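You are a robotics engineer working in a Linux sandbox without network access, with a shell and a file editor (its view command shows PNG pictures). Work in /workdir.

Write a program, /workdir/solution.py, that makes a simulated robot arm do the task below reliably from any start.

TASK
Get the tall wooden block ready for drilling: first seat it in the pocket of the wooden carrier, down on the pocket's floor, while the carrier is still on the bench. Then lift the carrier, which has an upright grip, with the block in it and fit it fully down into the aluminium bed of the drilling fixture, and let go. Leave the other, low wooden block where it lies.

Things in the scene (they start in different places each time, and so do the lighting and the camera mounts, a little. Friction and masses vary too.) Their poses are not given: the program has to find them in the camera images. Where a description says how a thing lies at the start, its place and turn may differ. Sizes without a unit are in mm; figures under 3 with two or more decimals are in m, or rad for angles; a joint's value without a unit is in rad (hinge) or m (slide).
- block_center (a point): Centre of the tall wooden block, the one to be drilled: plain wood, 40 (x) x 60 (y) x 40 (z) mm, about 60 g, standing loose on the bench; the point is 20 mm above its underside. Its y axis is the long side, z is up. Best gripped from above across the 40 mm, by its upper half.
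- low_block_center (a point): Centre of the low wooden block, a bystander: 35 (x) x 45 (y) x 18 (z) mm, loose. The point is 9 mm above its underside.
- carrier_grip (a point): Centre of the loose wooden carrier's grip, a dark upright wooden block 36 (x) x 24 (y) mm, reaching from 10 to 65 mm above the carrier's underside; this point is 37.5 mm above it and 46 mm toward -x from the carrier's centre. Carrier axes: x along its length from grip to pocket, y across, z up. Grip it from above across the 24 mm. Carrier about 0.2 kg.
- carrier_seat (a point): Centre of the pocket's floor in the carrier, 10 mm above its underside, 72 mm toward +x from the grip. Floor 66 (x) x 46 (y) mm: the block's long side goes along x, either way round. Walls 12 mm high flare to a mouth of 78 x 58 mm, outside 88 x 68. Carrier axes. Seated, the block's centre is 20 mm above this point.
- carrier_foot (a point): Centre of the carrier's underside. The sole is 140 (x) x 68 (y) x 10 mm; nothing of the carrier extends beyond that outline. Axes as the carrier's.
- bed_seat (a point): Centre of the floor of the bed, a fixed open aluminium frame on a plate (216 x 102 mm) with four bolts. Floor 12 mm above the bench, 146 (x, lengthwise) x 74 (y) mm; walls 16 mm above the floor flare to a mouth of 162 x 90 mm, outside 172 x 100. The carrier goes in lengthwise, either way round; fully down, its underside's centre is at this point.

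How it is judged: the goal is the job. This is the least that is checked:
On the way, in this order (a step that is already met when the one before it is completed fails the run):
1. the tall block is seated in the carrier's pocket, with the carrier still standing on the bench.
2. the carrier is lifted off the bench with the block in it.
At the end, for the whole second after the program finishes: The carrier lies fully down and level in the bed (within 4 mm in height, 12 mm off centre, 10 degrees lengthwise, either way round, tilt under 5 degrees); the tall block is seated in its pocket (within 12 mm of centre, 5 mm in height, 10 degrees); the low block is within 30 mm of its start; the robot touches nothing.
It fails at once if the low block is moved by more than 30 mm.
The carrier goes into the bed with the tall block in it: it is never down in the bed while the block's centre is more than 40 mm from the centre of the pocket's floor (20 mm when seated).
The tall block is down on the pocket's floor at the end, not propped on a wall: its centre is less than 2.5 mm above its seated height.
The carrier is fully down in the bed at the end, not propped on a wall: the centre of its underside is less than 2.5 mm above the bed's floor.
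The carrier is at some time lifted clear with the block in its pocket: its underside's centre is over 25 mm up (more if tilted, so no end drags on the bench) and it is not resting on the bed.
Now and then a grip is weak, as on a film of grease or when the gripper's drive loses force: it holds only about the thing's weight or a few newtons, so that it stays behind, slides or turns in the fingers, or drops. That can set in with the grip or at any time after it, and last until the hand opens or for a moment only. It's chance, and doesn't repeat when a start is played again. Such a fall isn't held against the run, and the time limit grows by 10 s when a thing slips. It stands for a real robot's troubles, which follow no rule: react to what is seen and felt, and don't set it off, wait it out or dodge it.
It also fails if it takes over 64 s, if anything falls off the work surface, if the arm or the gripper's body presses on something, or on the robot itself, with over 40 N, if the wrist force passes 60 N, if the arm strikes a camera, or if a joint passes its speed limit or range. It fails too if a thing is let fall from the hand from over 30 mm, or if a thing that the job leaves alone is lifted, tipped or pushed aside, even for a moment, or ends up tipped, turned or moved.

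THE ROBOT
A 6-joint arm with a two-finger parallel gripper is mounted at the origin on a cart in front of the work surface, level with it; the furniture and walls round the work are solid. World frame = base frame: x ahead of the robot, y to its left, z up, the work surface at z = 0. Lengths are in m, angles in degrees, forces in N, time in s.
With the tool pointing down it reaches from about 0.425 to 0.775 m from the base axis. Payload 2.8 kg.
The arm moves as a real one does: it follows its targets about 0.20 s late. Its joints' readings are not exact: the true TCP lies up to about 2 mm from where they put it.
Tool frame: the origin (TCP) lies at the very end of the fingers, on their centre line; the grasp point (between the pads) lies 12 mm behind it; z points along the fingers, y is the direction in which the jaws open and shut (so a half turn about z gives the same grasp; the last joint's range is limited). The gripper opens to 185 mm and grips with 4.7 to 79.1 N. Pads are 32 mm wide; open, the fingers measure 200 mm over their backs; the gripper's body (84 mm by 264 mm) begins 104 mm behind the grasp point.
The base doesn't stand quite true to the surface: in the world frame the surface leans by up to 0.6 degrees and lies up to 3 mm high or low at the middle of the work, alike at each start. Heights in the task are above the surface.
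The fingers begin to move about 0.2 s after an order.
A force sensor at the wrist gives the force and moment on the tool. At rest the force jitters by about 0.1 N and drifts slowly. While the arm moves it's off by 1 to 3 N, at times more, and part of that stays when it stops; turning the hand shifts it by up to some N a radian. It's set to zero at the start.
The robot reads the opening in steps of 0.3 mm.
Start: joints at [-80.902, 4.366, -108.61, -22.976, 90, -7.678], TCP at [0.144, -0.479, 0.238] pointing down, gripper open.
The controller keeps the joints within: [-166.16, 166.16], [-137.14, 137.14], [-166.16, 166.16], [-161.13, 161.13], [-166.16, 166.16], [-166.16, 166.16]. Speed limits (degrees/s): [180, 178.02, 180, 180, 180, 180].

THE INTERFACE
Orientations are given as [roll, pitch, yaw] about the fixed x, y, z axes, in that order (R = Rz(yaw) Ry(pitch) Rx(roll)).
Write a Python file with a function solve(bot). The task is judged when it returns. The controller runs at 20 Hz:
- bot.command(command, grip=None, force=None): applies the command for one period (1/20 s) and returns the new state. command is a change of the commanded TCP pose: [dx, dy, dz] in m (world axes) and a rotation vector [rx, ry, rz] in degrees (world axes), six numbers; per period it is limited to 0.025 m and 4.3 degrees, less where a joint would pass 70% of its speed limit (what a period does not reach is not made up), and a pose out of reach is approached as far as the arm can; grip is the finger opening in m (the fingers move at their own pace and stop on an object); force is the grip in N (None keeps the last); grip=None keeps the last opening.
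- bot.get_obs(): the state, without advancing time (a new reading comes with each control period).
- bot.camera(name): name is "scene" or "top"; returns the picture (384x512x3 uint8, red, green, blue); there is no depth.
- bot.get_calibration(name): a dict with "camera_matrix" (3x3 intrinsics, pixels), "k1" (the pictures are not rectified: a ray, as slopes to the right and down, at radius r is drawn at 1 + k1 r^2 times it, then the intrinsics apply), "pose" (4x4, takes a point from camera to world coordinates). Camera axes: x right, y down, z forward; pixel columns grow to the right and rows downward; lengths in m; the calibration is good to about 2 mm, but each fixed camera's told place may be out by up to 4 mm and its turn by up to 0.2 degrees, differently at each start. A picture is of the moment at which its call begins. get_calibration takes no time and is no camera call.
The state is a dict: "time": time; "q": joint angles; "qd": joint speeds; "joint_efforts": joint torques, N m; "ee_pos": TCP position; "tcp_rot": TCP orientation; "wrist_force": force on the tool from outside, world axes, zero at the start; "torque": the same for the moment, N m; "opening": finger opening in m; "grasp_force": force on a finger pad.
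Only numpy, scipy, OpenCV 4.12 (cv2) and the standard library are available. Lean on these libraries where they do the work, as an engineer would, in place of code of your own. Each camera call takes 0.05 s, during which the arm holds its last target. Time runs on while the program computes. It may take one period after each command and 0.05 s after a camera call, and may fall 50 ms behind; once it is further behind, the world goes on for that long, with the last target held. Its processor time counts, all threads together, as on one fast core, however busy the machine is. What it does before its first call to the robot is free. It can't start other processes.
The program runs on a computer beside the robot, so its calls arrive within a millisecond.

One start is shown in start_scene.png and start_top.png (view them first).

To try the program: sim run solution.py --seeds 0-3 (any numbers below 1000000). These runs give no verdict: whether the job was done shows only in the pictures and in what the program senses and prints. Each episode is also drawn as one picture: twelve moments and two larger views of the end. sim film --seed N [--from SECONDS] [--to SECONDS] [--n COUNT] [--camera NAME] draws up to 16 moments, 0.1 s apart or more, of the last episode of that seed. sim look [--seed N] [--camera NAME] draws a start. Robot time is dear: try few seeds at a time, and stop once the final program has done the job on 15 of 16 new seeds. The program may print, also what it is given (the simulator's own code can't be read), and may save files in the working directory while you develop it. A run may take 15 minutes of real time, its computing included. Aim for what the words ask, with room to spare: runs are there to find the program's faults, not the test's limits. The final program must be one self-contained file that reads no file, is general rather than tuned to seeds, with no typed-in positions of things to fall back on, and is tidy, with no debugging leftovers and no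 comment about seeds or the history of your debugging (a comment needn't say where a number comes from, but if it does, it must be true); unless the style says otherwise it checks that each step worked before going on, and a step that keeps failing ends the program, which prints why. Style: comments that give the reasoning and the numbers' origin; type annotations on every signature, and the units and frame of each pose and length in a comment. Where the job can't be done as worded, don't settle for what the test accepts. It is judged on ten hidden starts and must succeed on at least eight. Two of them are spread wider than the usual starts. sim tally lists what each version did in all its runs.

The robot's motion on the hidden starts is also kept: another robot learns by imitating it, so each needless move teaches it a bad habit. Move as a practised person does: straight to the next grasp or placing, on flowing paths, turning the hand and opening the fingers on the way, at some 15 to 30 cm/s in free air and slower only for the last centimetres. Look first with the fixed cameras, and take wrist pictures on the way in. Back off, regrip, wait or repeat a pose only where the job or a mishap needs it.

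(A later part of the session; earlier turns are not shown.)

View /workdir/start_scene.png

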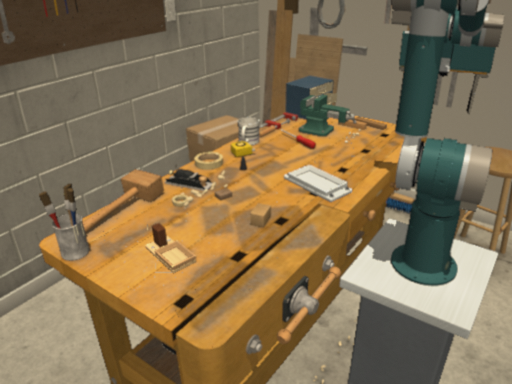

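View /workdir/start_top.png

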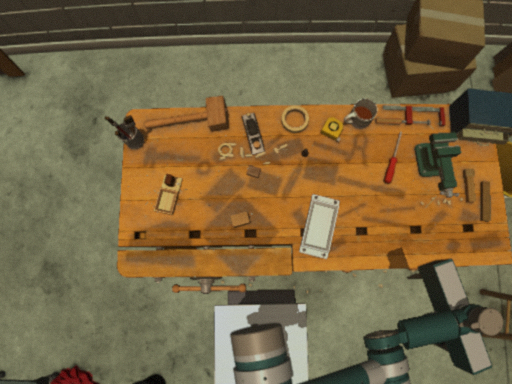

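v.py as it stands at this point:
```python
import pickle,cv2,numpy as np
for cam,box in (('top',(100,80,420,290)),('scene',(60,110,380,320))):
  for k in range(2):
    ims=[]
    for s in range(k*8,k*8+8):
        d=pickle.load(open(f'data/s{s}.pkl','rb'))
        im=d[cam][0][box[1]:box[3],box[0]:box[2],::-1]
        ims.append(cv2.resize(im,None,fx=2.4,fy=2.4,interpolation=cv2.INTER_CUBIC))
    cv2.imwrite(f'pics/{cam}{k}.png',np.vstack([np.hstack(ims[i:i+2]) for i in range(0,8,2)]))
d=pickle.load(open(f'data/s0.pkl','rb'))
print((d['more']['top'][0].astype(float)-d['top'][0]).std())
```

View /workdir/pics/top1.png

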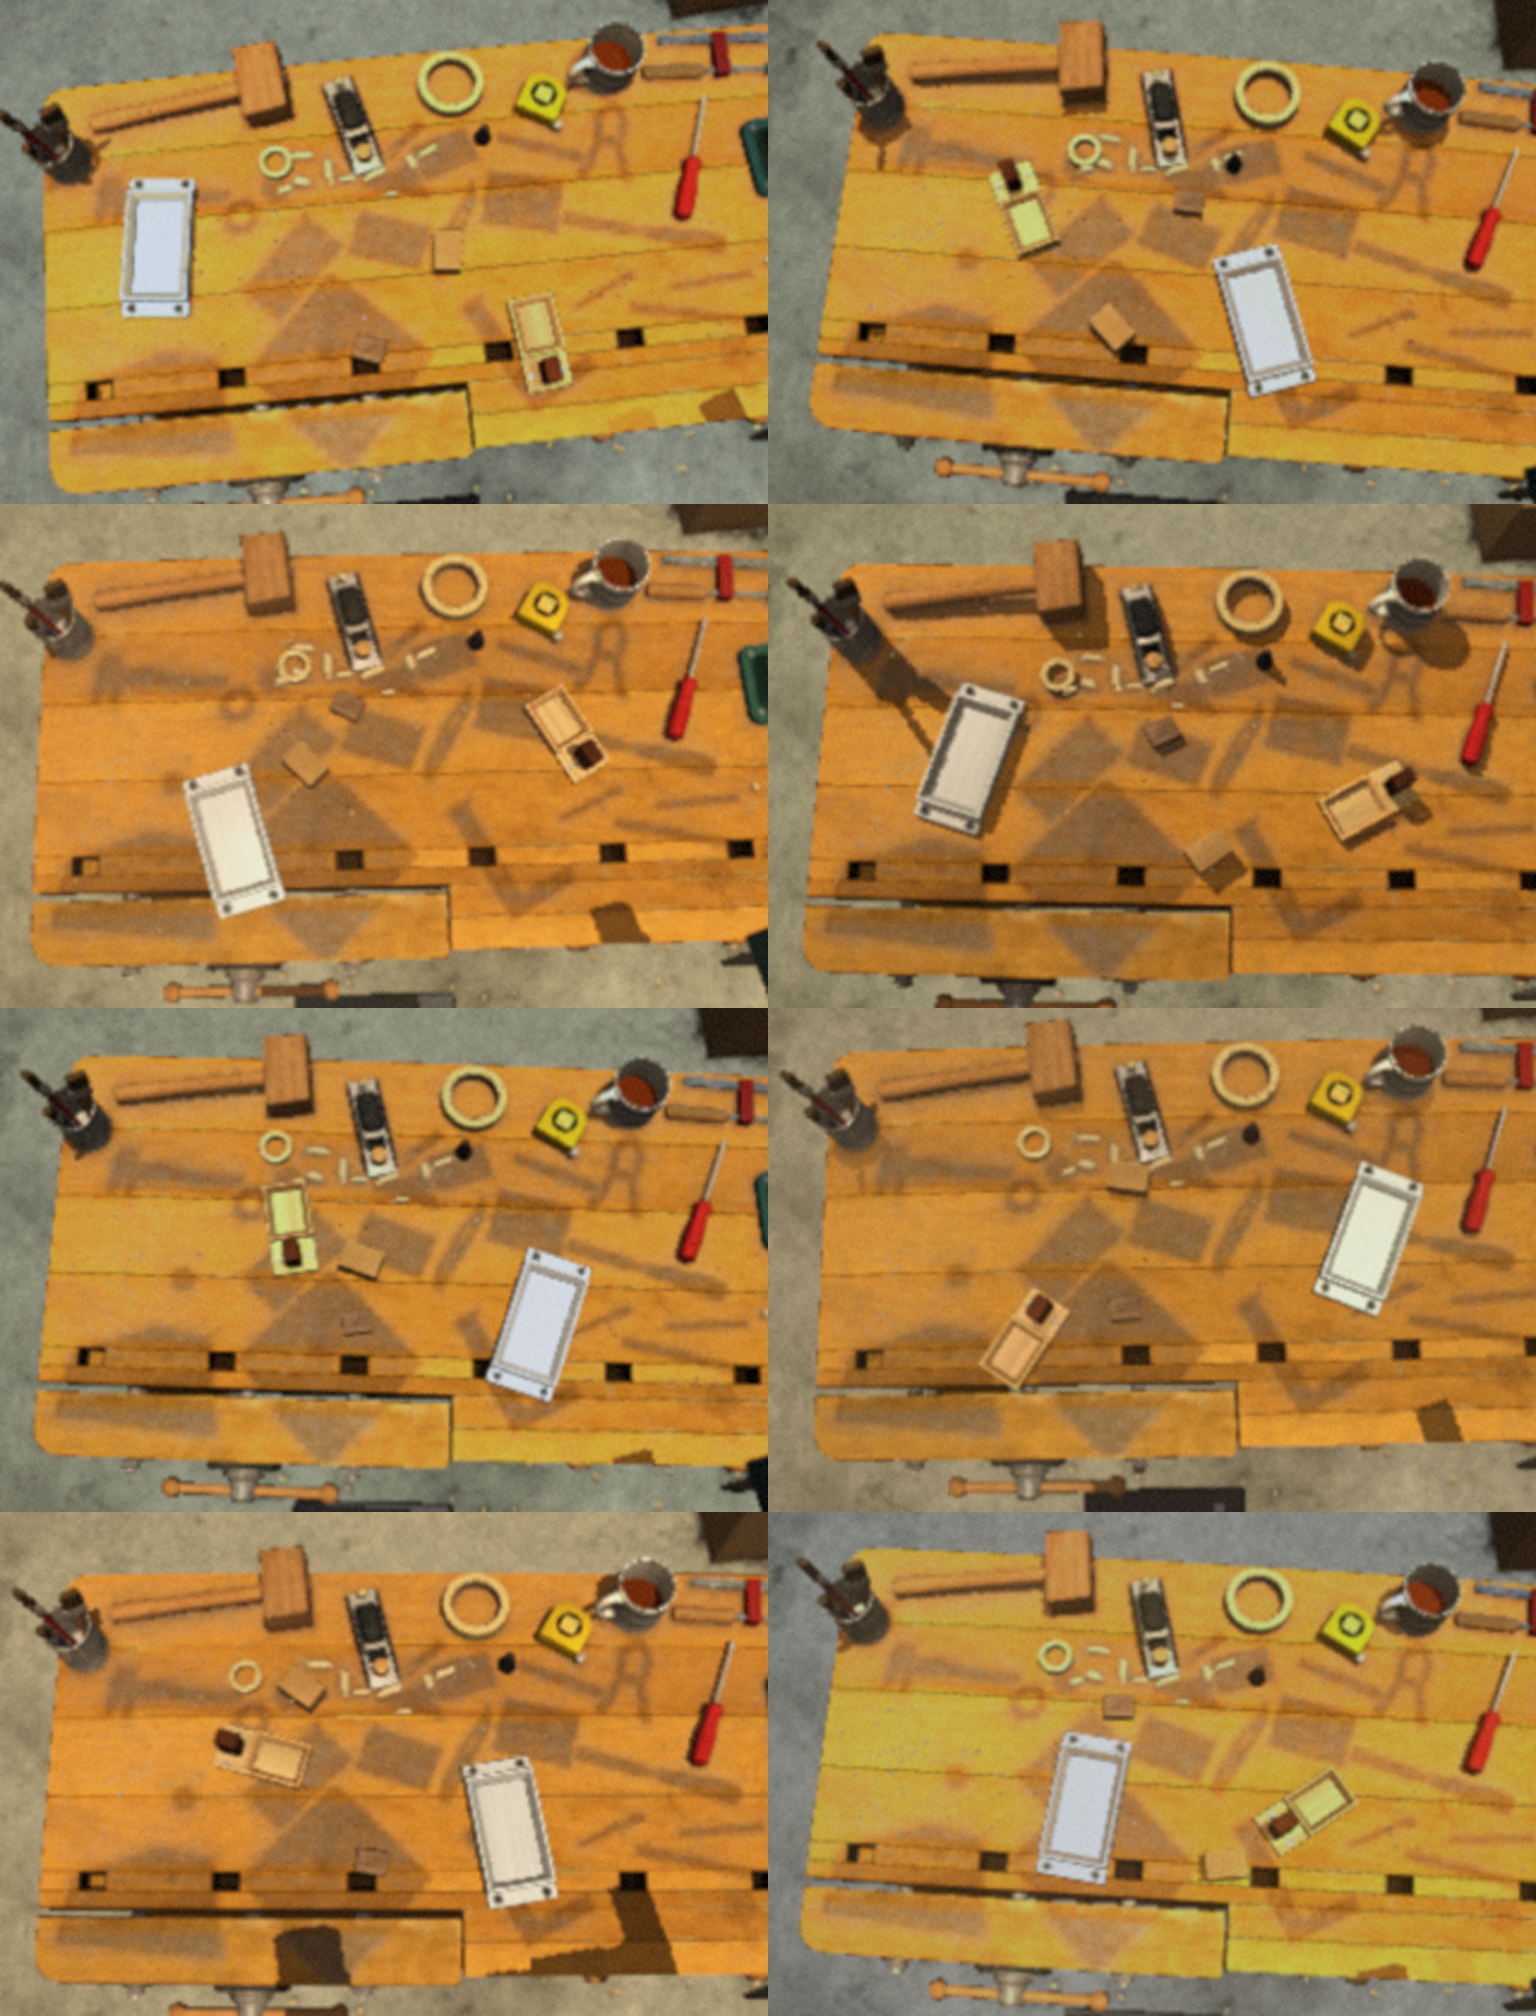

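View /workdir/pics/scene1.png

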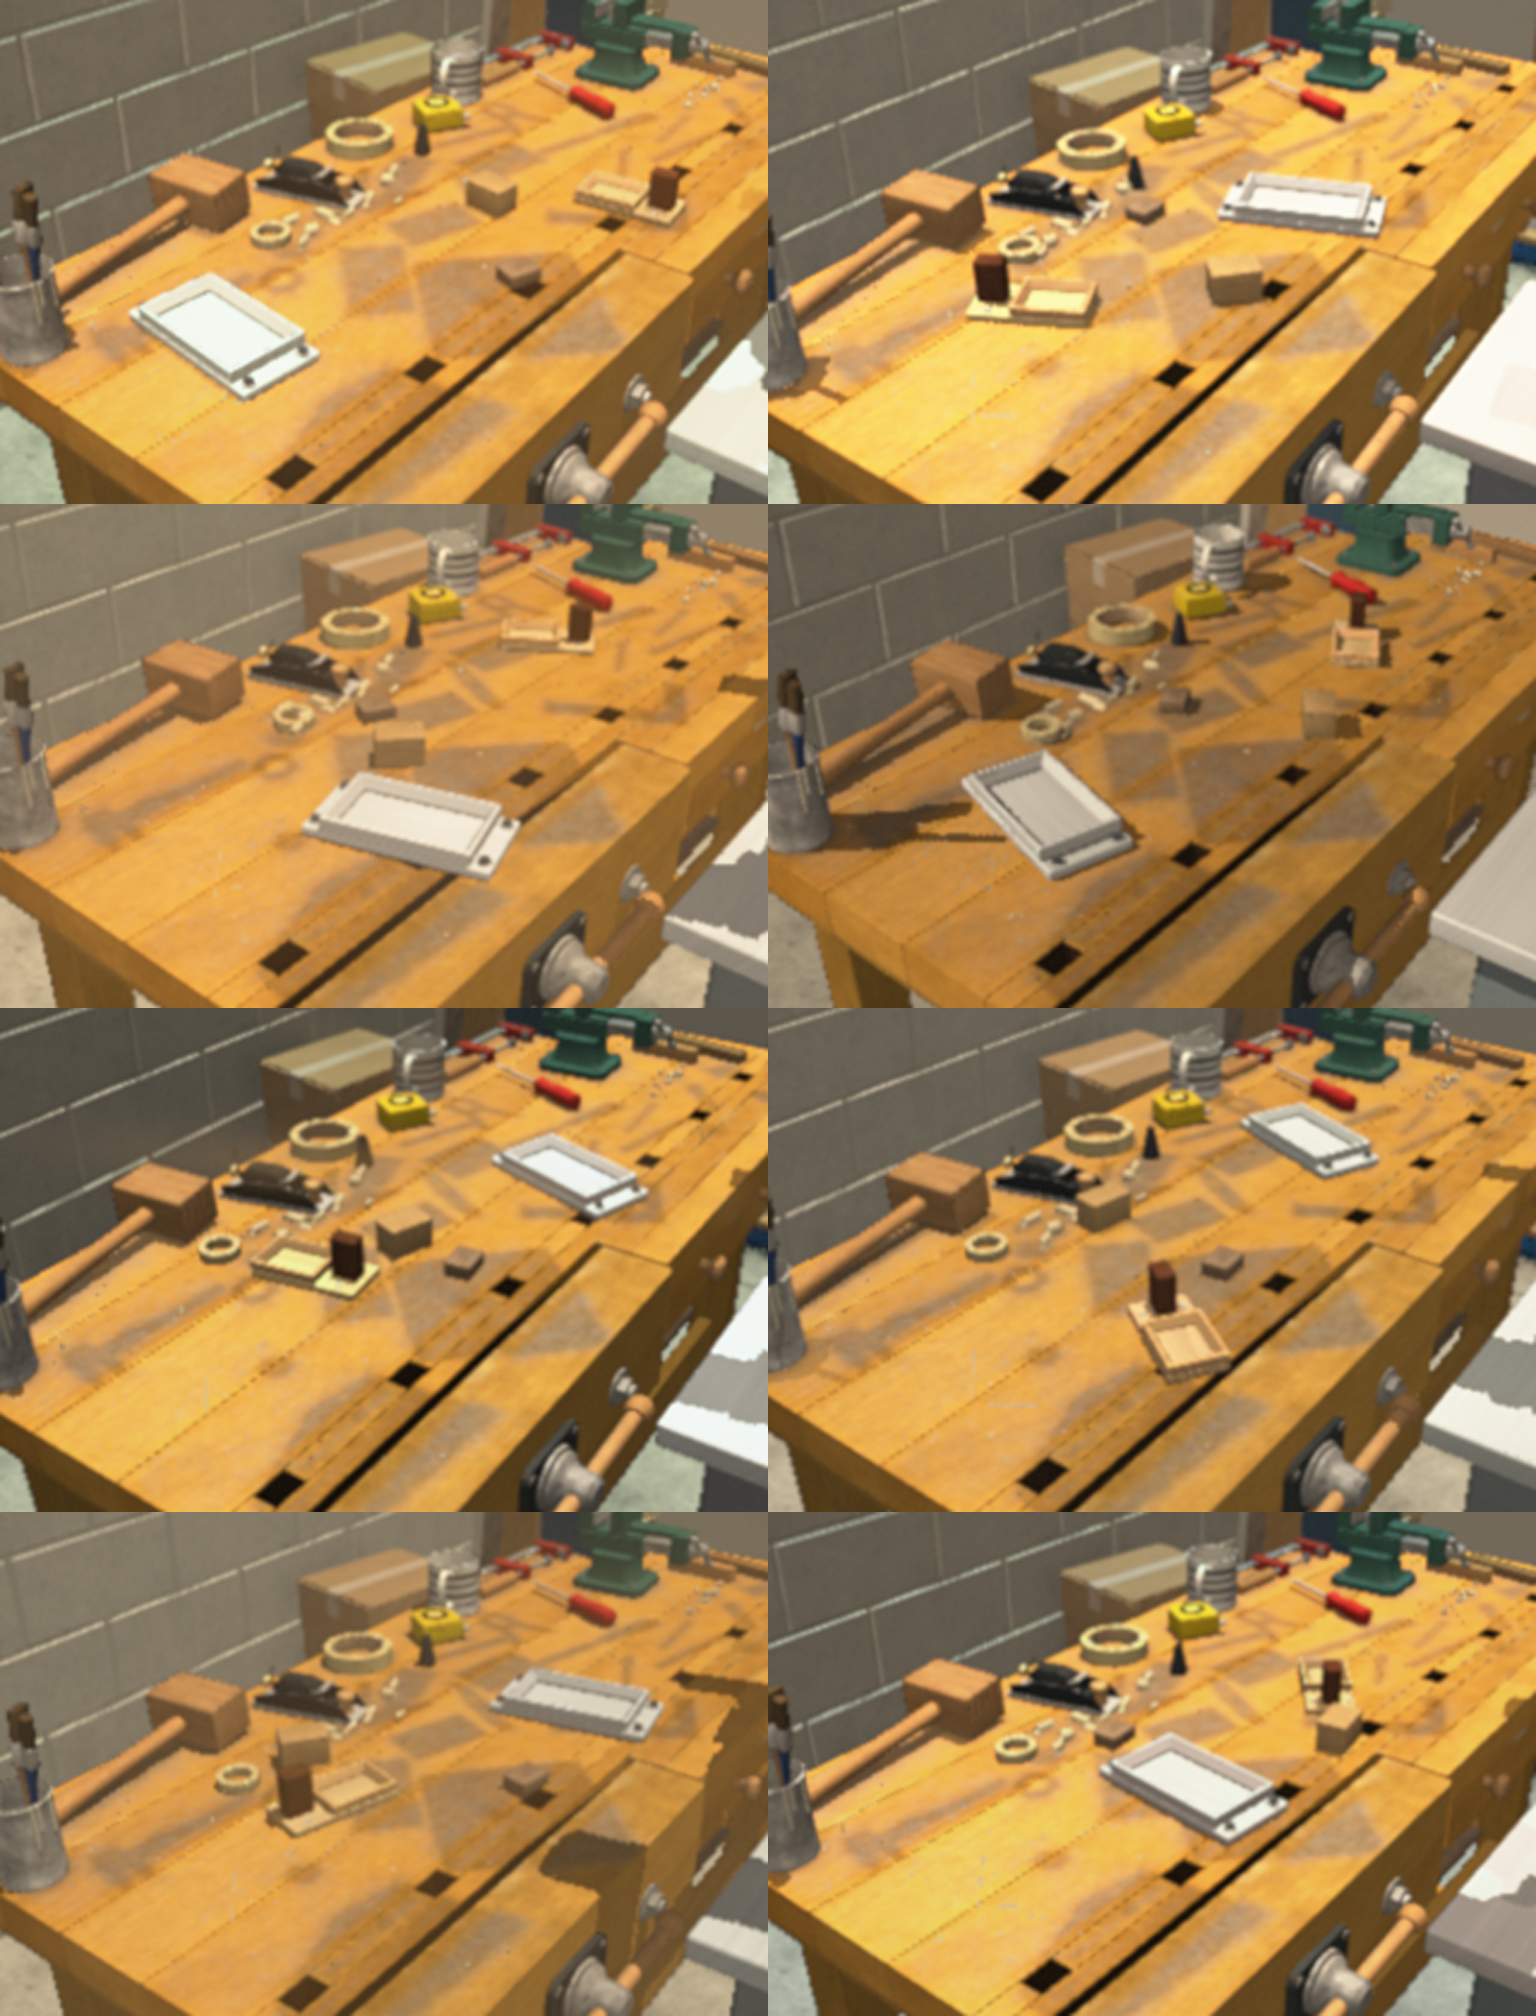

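```bash
cd /workdir; cat > v.py <<'E'
import pickle,cv2,numpy as np
def load(s,c):
    d=pickle.load(open(f'data/s{s}.pkl','rb'))
    return np.mean([d[c][0]]+d['more'][c],0).astype(np.uint8)[...,::-1],d[c][1]
def crop(im,x,y,w=40,h=30):
    return cv2.resize(im[y-h:y+h,x-w:x+w],None,fx=8,fy=8,interpolation=cv2.INTER_CUBIC)
r=[[crop(load(1,'scene')[0],186,240),crop(load(1,'top')[0],181,180),crop(load(1,'scene')[0],290,185)],
[crop(load(0,'scene')[0],178,240,48,30)[:,64:-64],crop(load(0,'top')[0],195,188),crop(load(3,'top')[0],280,190)],
[cv2.resize(load(0,'scene')[0][0:120,352:512],(640,480),interpolation=cv2.INTER_CUBIC),crop(load(3,'scene')[0],200,262),crop(load(11,'scene')[0],295,180)]]
cv2.imwrite('pics/z.png',np.vstack([np.hstack(a) for a in r]))
def proj(P,c):
    T=c['pose'];p=(P-T[:3,3])@T[:3,:3];u=p[...,:2]/p[...,2:];u=u*(1+c['k1']*(u**2).sum(-1,keepdims=True));K=c['camera_matrix'];return (u*K[0,0]+K[:2,2]).astype(np.float32)
X,Y=np.meshgrid(np.arange(.9,.3,-.001),np.arange(.55,-.55,-.001),indexing='ij');P=np.dstack([X,Y,0*X])
out=[]
for c in('top','scene'):
    ims=[]
    for s in range(16):
        im,cal=load(s,c);ims.append(cv2.remap(im,proj(P,cal),None,cv2.INTER_CUBIC))
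    out.append(np.hstack([ims[3],np.median(ims,0).astype(np.uint8)]))
cv2.imwrite('pics/r.png',np.vstack(out))
E
python3 v.py
```

View /workdir/pics/z.png

View /workdir/pics/r.png

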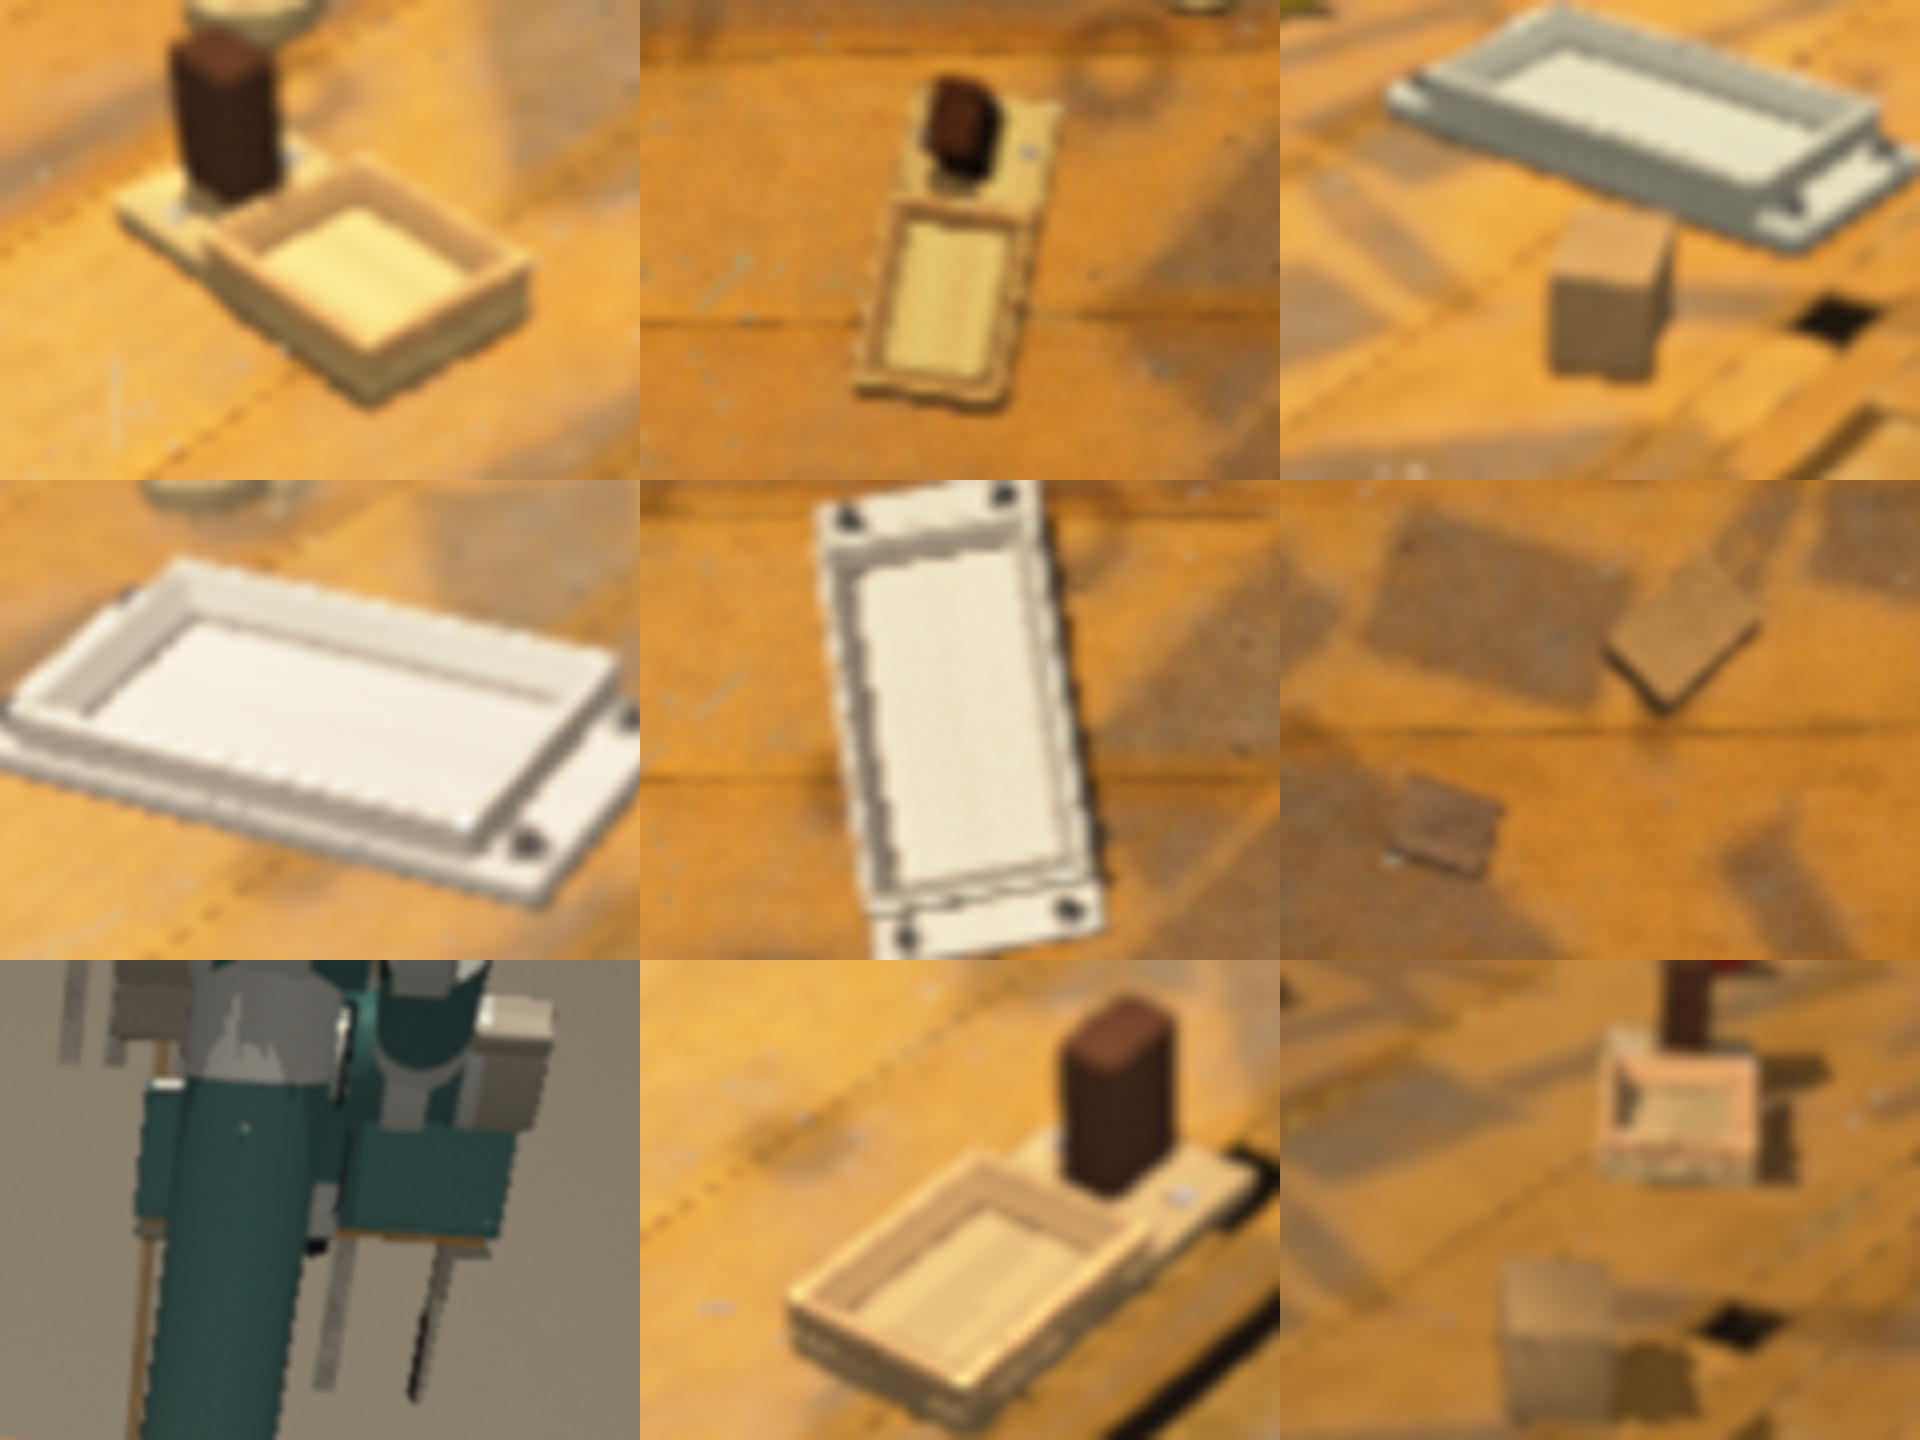

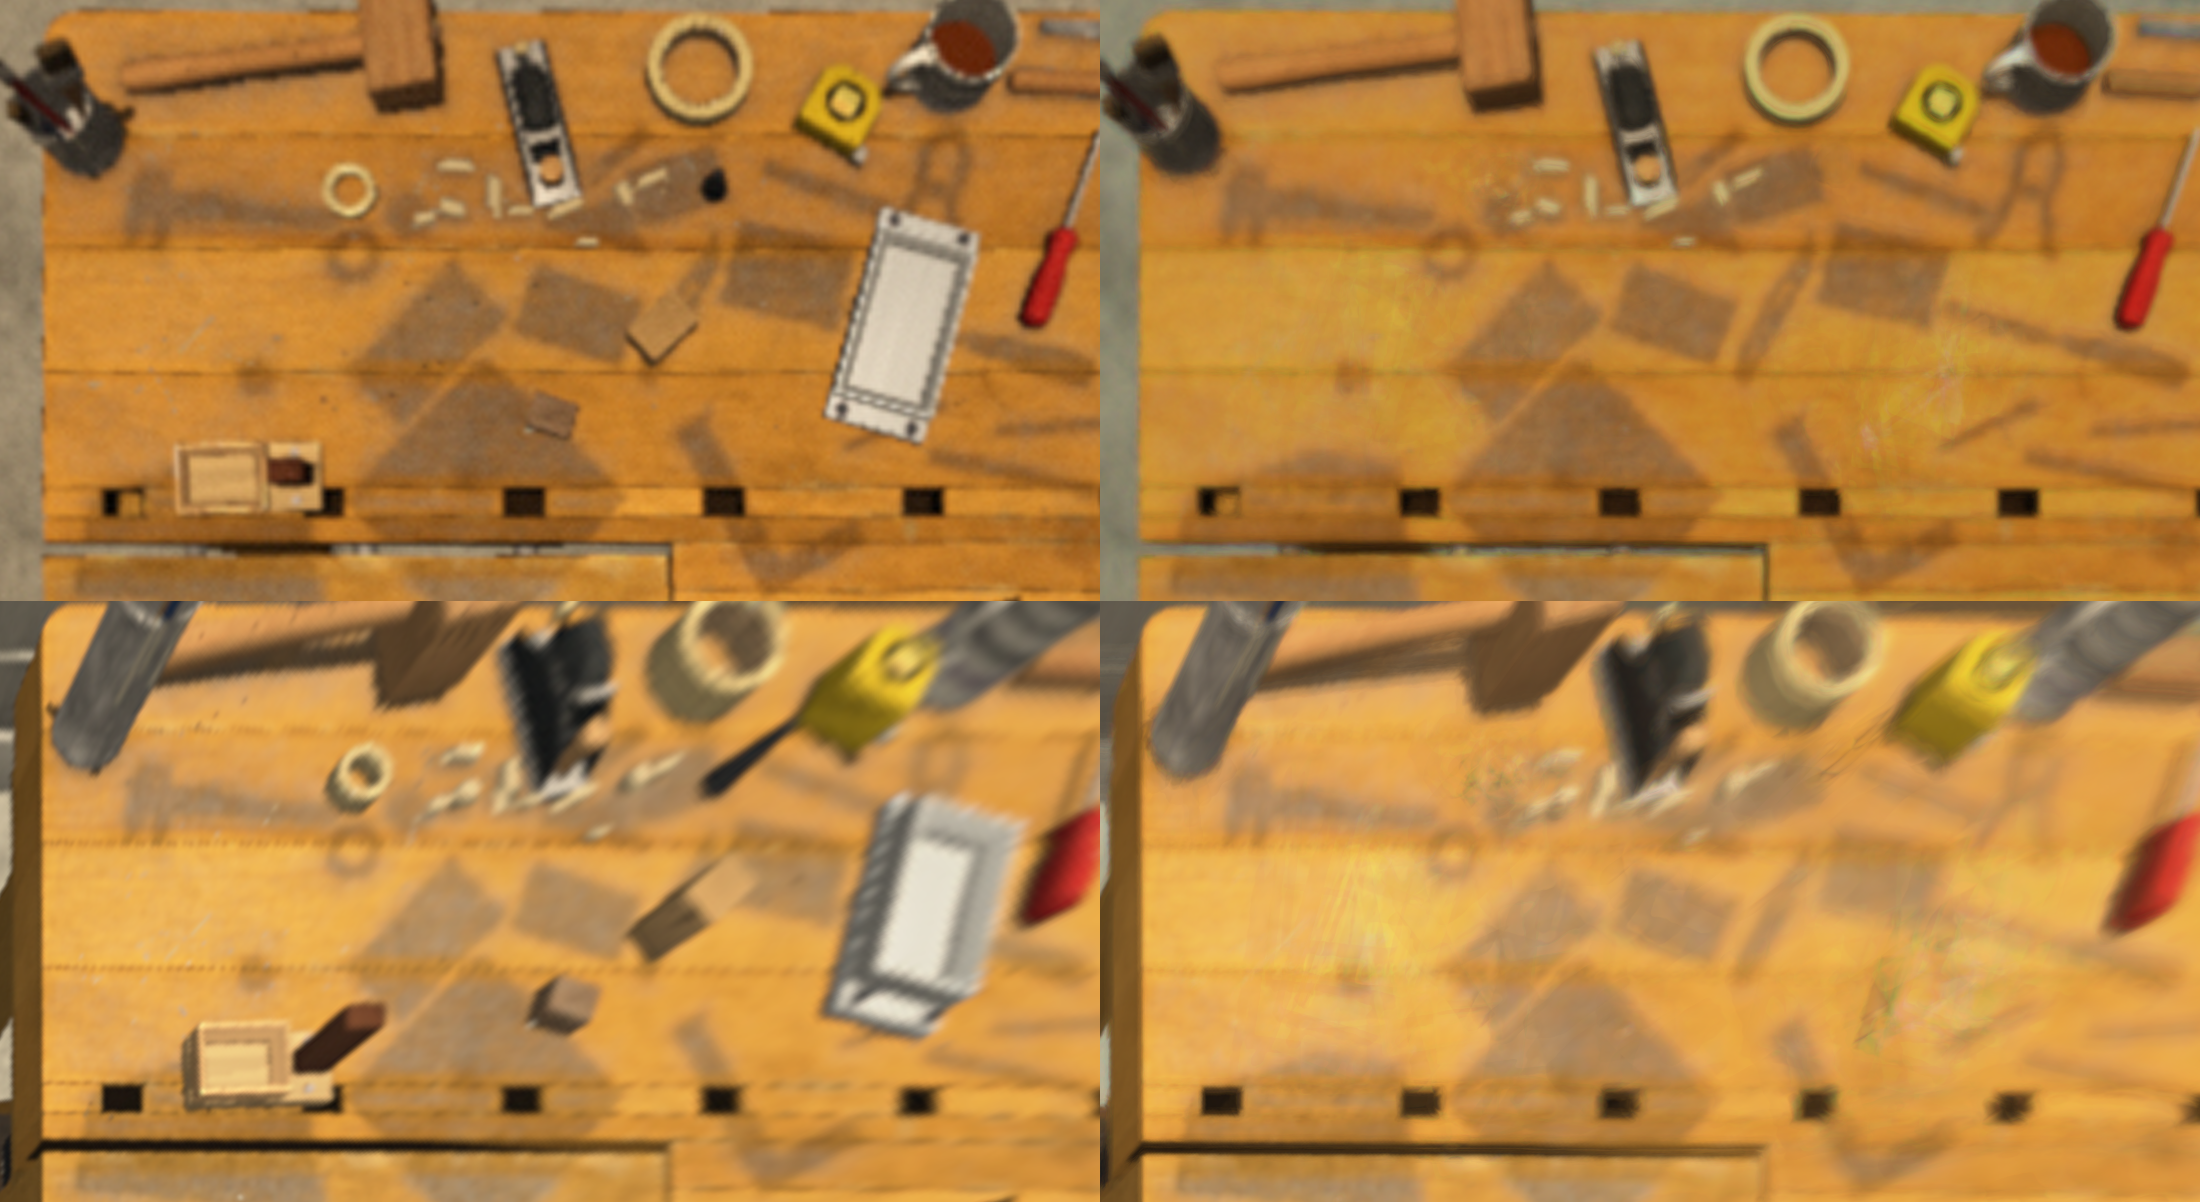

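```bash
cd /workdir; cat > e.py <<'E'
import pickle,cv2,numpy as np
np.set_printoptions(precision=1,suppress=True,linewidth=150)
def load(s,c):
    d=pickle.load(open(f'data/s{s}.pkl','rb'))
    return np.mean([d[c][0]]+d['more'][c],0).astype(np.float32),d[c][1]
def proj(P,c):
    T=c['pose'];p=(P-T[:3,3])@T[:3,:3];u=p[...,:2]/p[...,2:];u=u*(1+c['k1']*(u**2).sum(-1,keepdims=True));K=c['camera_matrix'];return (u*K[0,0]+K[:2,2]).astype(np.float32)
X,Y=np.meshgrid(np.arange(.9,.3,-.001),np.arange(.55,-.55,-.001),indexing='ij');P=np.dstack([X,Y,0*X])
ref=None
for c in('top','scene'):
    ims=[]
    for s in range(16):
        im,cal=load(s,c);g=np.log(cv2.remap(im,proj(P,cal),None,cv2.INTER_CUBIC)[...,:2].sum(-1).clip(0)+40);ims.append(cv2.GaussianBlur(g,None,2)-cv2.GaussianBlur(g,None,12))
    if ref is None: ref=np.median(ims,0)
    A=[]
    for g in ims:
        r=[]
        for (x,y) in((320,500),(520,500),(920,500),(570,300),(780,280)):
            m=cv2.matchTemplate(g[y-65:y+65,x-85:x+85],ref[y-50:y+50,x-70:x+70],cv2.TM_CCOEFF_NORMED)
            l=cv2.minMaxLoc(m);r+=[15-l[3][1],15-l[3][0]] if l[1]>.6 else [np.nan]*2
        A.append(r)
    print(c);print(np.array(A));print(np.nanmedian(A,0),np.nanstd(A,0))
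E
python3 e.py
cat > probe.py <<'E'
import numpy as np, pickle
from scipy.spatial.transform import Rotation as R
def solve(bot):
    log=[]
    o=bot.get_obs(); p=o['ee_pos'].copy(); rot=R.from_euler('xyz',o['tcp_rot'],degrees=True)
    def cmd(np_,nr,**k):
        nonlocal p,rot
        o=bot.command(np.r_[np_-p,(nr*rot.inv()).as_rotvec(degrees=True)],**k);p=np_;rot=nr;log.append((p,o));return o
    def go(t,yaw,T,**k):
        p0=p.copy();r0=rot;d=(R.from_euler('xyz',[180,0,yaw],degrees=True)*r0.inv()).as_rotvec();n=int(T*20)
        for i in range(1,n+1):
            s=i/n;s=s*s*(3-2*s);cmd(p0+(np.array(t)-p0)*s,R.from_rotvec(d*s)*r0,**k)
    pics=[]
    go([.45,-.25,.12],-40,2,grip=0.0,force=20)
    for (x,y) in [(.45,-.2),(.7,-.2),(.58,0),(.68,.3),(.45,.3)]:
        go([x,y,.10],0,1.5);go([x,y,.012],0,.8)
        for i in range(10):o=cmd(p,rot)
        pics.append((o,bot.camera('scene'),bot.camera('top')))
        f0=o['wrist_force'];print('settle err',(o['ee_pos']-p)*1000,f0)
        zs=[]
        while p[2]>-.02:
            o=cmd(p-[0,0,.0002],rot);f=o['wrist_force'][2]-f0[2];zs.append((round(p[2]*1000,1),round(o['ee_pos'][2]*1000,2),round(f,1)))
            if f>6:break
        for i in range(8):o=cmd(p,rot);zs.append((round(p[2]*1000,1),round(o['ee_pos'][2]*1000,2),round(o['wrist_force'][2]-f0[2],1)))
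        print(x,y,np.array(zs[-16:]).tolist())
        go([x,y,.1],0,.7)
    pickle.dump((log,pics,bot.get_calibration('scene'),bot.get_calibration('top')),open('data/probe.pkl','wb'))
E
sim run probe.py --seeds 4
```

```text
top
[[ 3.  0. nan nan  2. -1. nan nan  2. -1.]
 [-2.  4. -1.  3. -2.  5. -1.  4. nan nan]
 [ 3.  1.  3.  0.  3.  0. nan nan  3.  0.]
 [nan nan  1. -5.  1. -5.  1. -4.  0. -2.]
 [-3.  0. -4.  0. -5.  1. nan nan -6.  0.]
 [ 0. -1. -2. -1. -1.  0. -2. -1. nan nan]
 [ 1. -2.  0. -1.  2. -4.  1. -3. nan nan]
 [ 1.  0.  2. -1.  3.  0. nan nan  2.  0.]
 [-1. -1. -3. -1. -1. -2. -1.  1. -2. -1.]
 [ 6.  0.  5.  1.  5.  0. nan nan  5.  0.]
 [nan nan  1.  0.  0.  1. -1. -1. nan nan]
 [-6. -2. -6. -2. -6. -1. nan nan -6. -1.]
 [ 1.  2.  0.  2. -1.  2.  0.  1.  0.  1.]
 [nan nan  3. -1.  2. -1. -3. -1.  2. -1.]
 [-3.  4. -4.  3. -1.  3. -1.  4.  0.  4.]
 [-1.  2. -2.  1.  0.  2. -2.  0. -1.  2.]]
[ 0.   0.   0.   0.   0.   0.  -1.  -0.5  0.   0. ] [3.  1.9 3.  2.  2.8 2.4 1.2 2.5 3.2 1.6]
scene
[[ -6.  -2. -11.   2. -13.  13.  nan  nan -13.   9.]
 [ -1.   2.  -3.   6.  -4.  15.  nan  nan  nan  nan]
 [ -5.   7.  -7.  12.  -8.  15.  nan  nan -11.  15.]
 [  1.  -5.   1.  -2.   2.   3.   6.   7.   3.   2.]
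 [  1.  -2.  -1.  -1.  -1.   5.  nan  nan  nan  nan]
 [  4.  -2.   3.  -1.   3.   6.   4.   0.  nan  nan]
 [  5.  -3.   2.  -1.   3.   4.  nan  nan  nan  nan]
 [ -5.   1.  -7.   4.  nan  nan  nan  nan -10.   9.]
 [  5.  -4.   2.  -4.  nan  nan   7.  -1.   5.  -4.]
 [ -3.   1.  -7.   5.  -7.  15.  nan  nan  nan  nan]
 [ nan  nan  -3.   1.  -5.   9.  nan  nan  nan  nan]
 [ -4.  -1.  -6.   1.  -6.   8.  nan  nan  -5.   4.]
 [  0.  -4.  -2.  -3.  -2.   2.  nan  nan  nan  nan]
 [ nan  nan  -4.  -2.  -5.   4.  -5.  -3.  nan  nan]
 [  1.   1.  -2.   4.  -2.  13.   0.   4.  nan  nan]
 [ -5.  -1.  -9.   0. -11.  15.  nan  nan -11.   7.]]
[ -0.5  -1.5  -3.    0.5  -4.5   8.5   4.    0.  -10.    7. ] [3.7 3.  4.1 4.  4.7 4.9 4.4 3.6 6.7 5.6]
seed 4: stopped at 27.89 s: the force at the wrist passed 60 N (27.89 s)
  peaks (forces smoothed over 0.04 s; joint_speed as a share of its limit): {'wrist_N': 60.06, 'joint_speed': 0.3}
  printed:
    settle err [ 0.28020023 -0.99654945  1.52812624] [ 3.02275784 -1.12646383  0.12940371]
    0.45 -0.2 [[-1.8, -0.28, -0.1], [-2.0, -0.46, -0.1], [-2.2, -0.67, -0.1], [-2.4, -0.85, -0.1], [-2.6, -1.04, -0.2], [-2.8, -1.25, -0.3], [-3.0, -1.47, -0.1], [-3.2, -1.54, 11.2], [-3.2, -1.55, 13.0], [-3.2, -1.55, 17.0], [-3.2, -1.57, 19.1], [-3.2, -1.56, 20.0], [-3.2, -1.57, 20.9], [-3.2, -1.57, 21.0], [-3.2, -1.57, 21.4], [-3.2, -1.6, 21.5]]
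    settle err [ 0.48181257 -0.45403788  1.64577584] [ 2.96166817 -0.86351479  0.05976504]
    0.7 -0.2 [[-2.6, -1.08, -0.1], [-2.8, -1.28, 0.2], [-3.0, -1.48, 0.1], [-3.2, -1.69, 0.2], [-3.4, -1.88, 0.1], [-3.6, -2.04, 0.0], [-3.8, -2.16, 5.5], [-4.0, -2.18, 6.6], [-4.0, -2.16, 6.7], [-4.0, -2.22, 11.4], [-4.0, -2.19, 12.2], [-4.0, -2.23, 12.2], [-4.0, -2.23, 12.3], [-4.0, -2.19, 13.2], [-4.0, -2.23, 13.8], [-4.0, -2.25, 13.6]]
    settle err [ 0.50165369 -0.33116758  1.67865494] [ 3.02419718 -1.01991128  0.14525171]
    0.58 0 [[-0.6, 0.92, 0.1], [-0.8, 0.73, -0.1], [-1.0, 0.52, -0.0], [-1.2, 0.34, 0.1], [-1.4, 0.12, 0.0], [-1.6, -0.07, 0.0], [-1.8, -0.21, 5.9], [-2.0, -0.23, 10.1], [-2.0, -0.24, 12.3], [-2.0, -0.23, 15.9], [-2.0, -0.25, 17.1], [-2.0, -0.24, 18.0], [-2.0, -0.3, 18.4], [-2.0, -0.27, 18.7], [-2.0, -0.27, 18.8], [-2.0, -0.26, 19.0]]
seed 4 drawn, picture: /workdir/pics/film_19_4.png
1 run
```

View /workdir/pics/film_19_4.png

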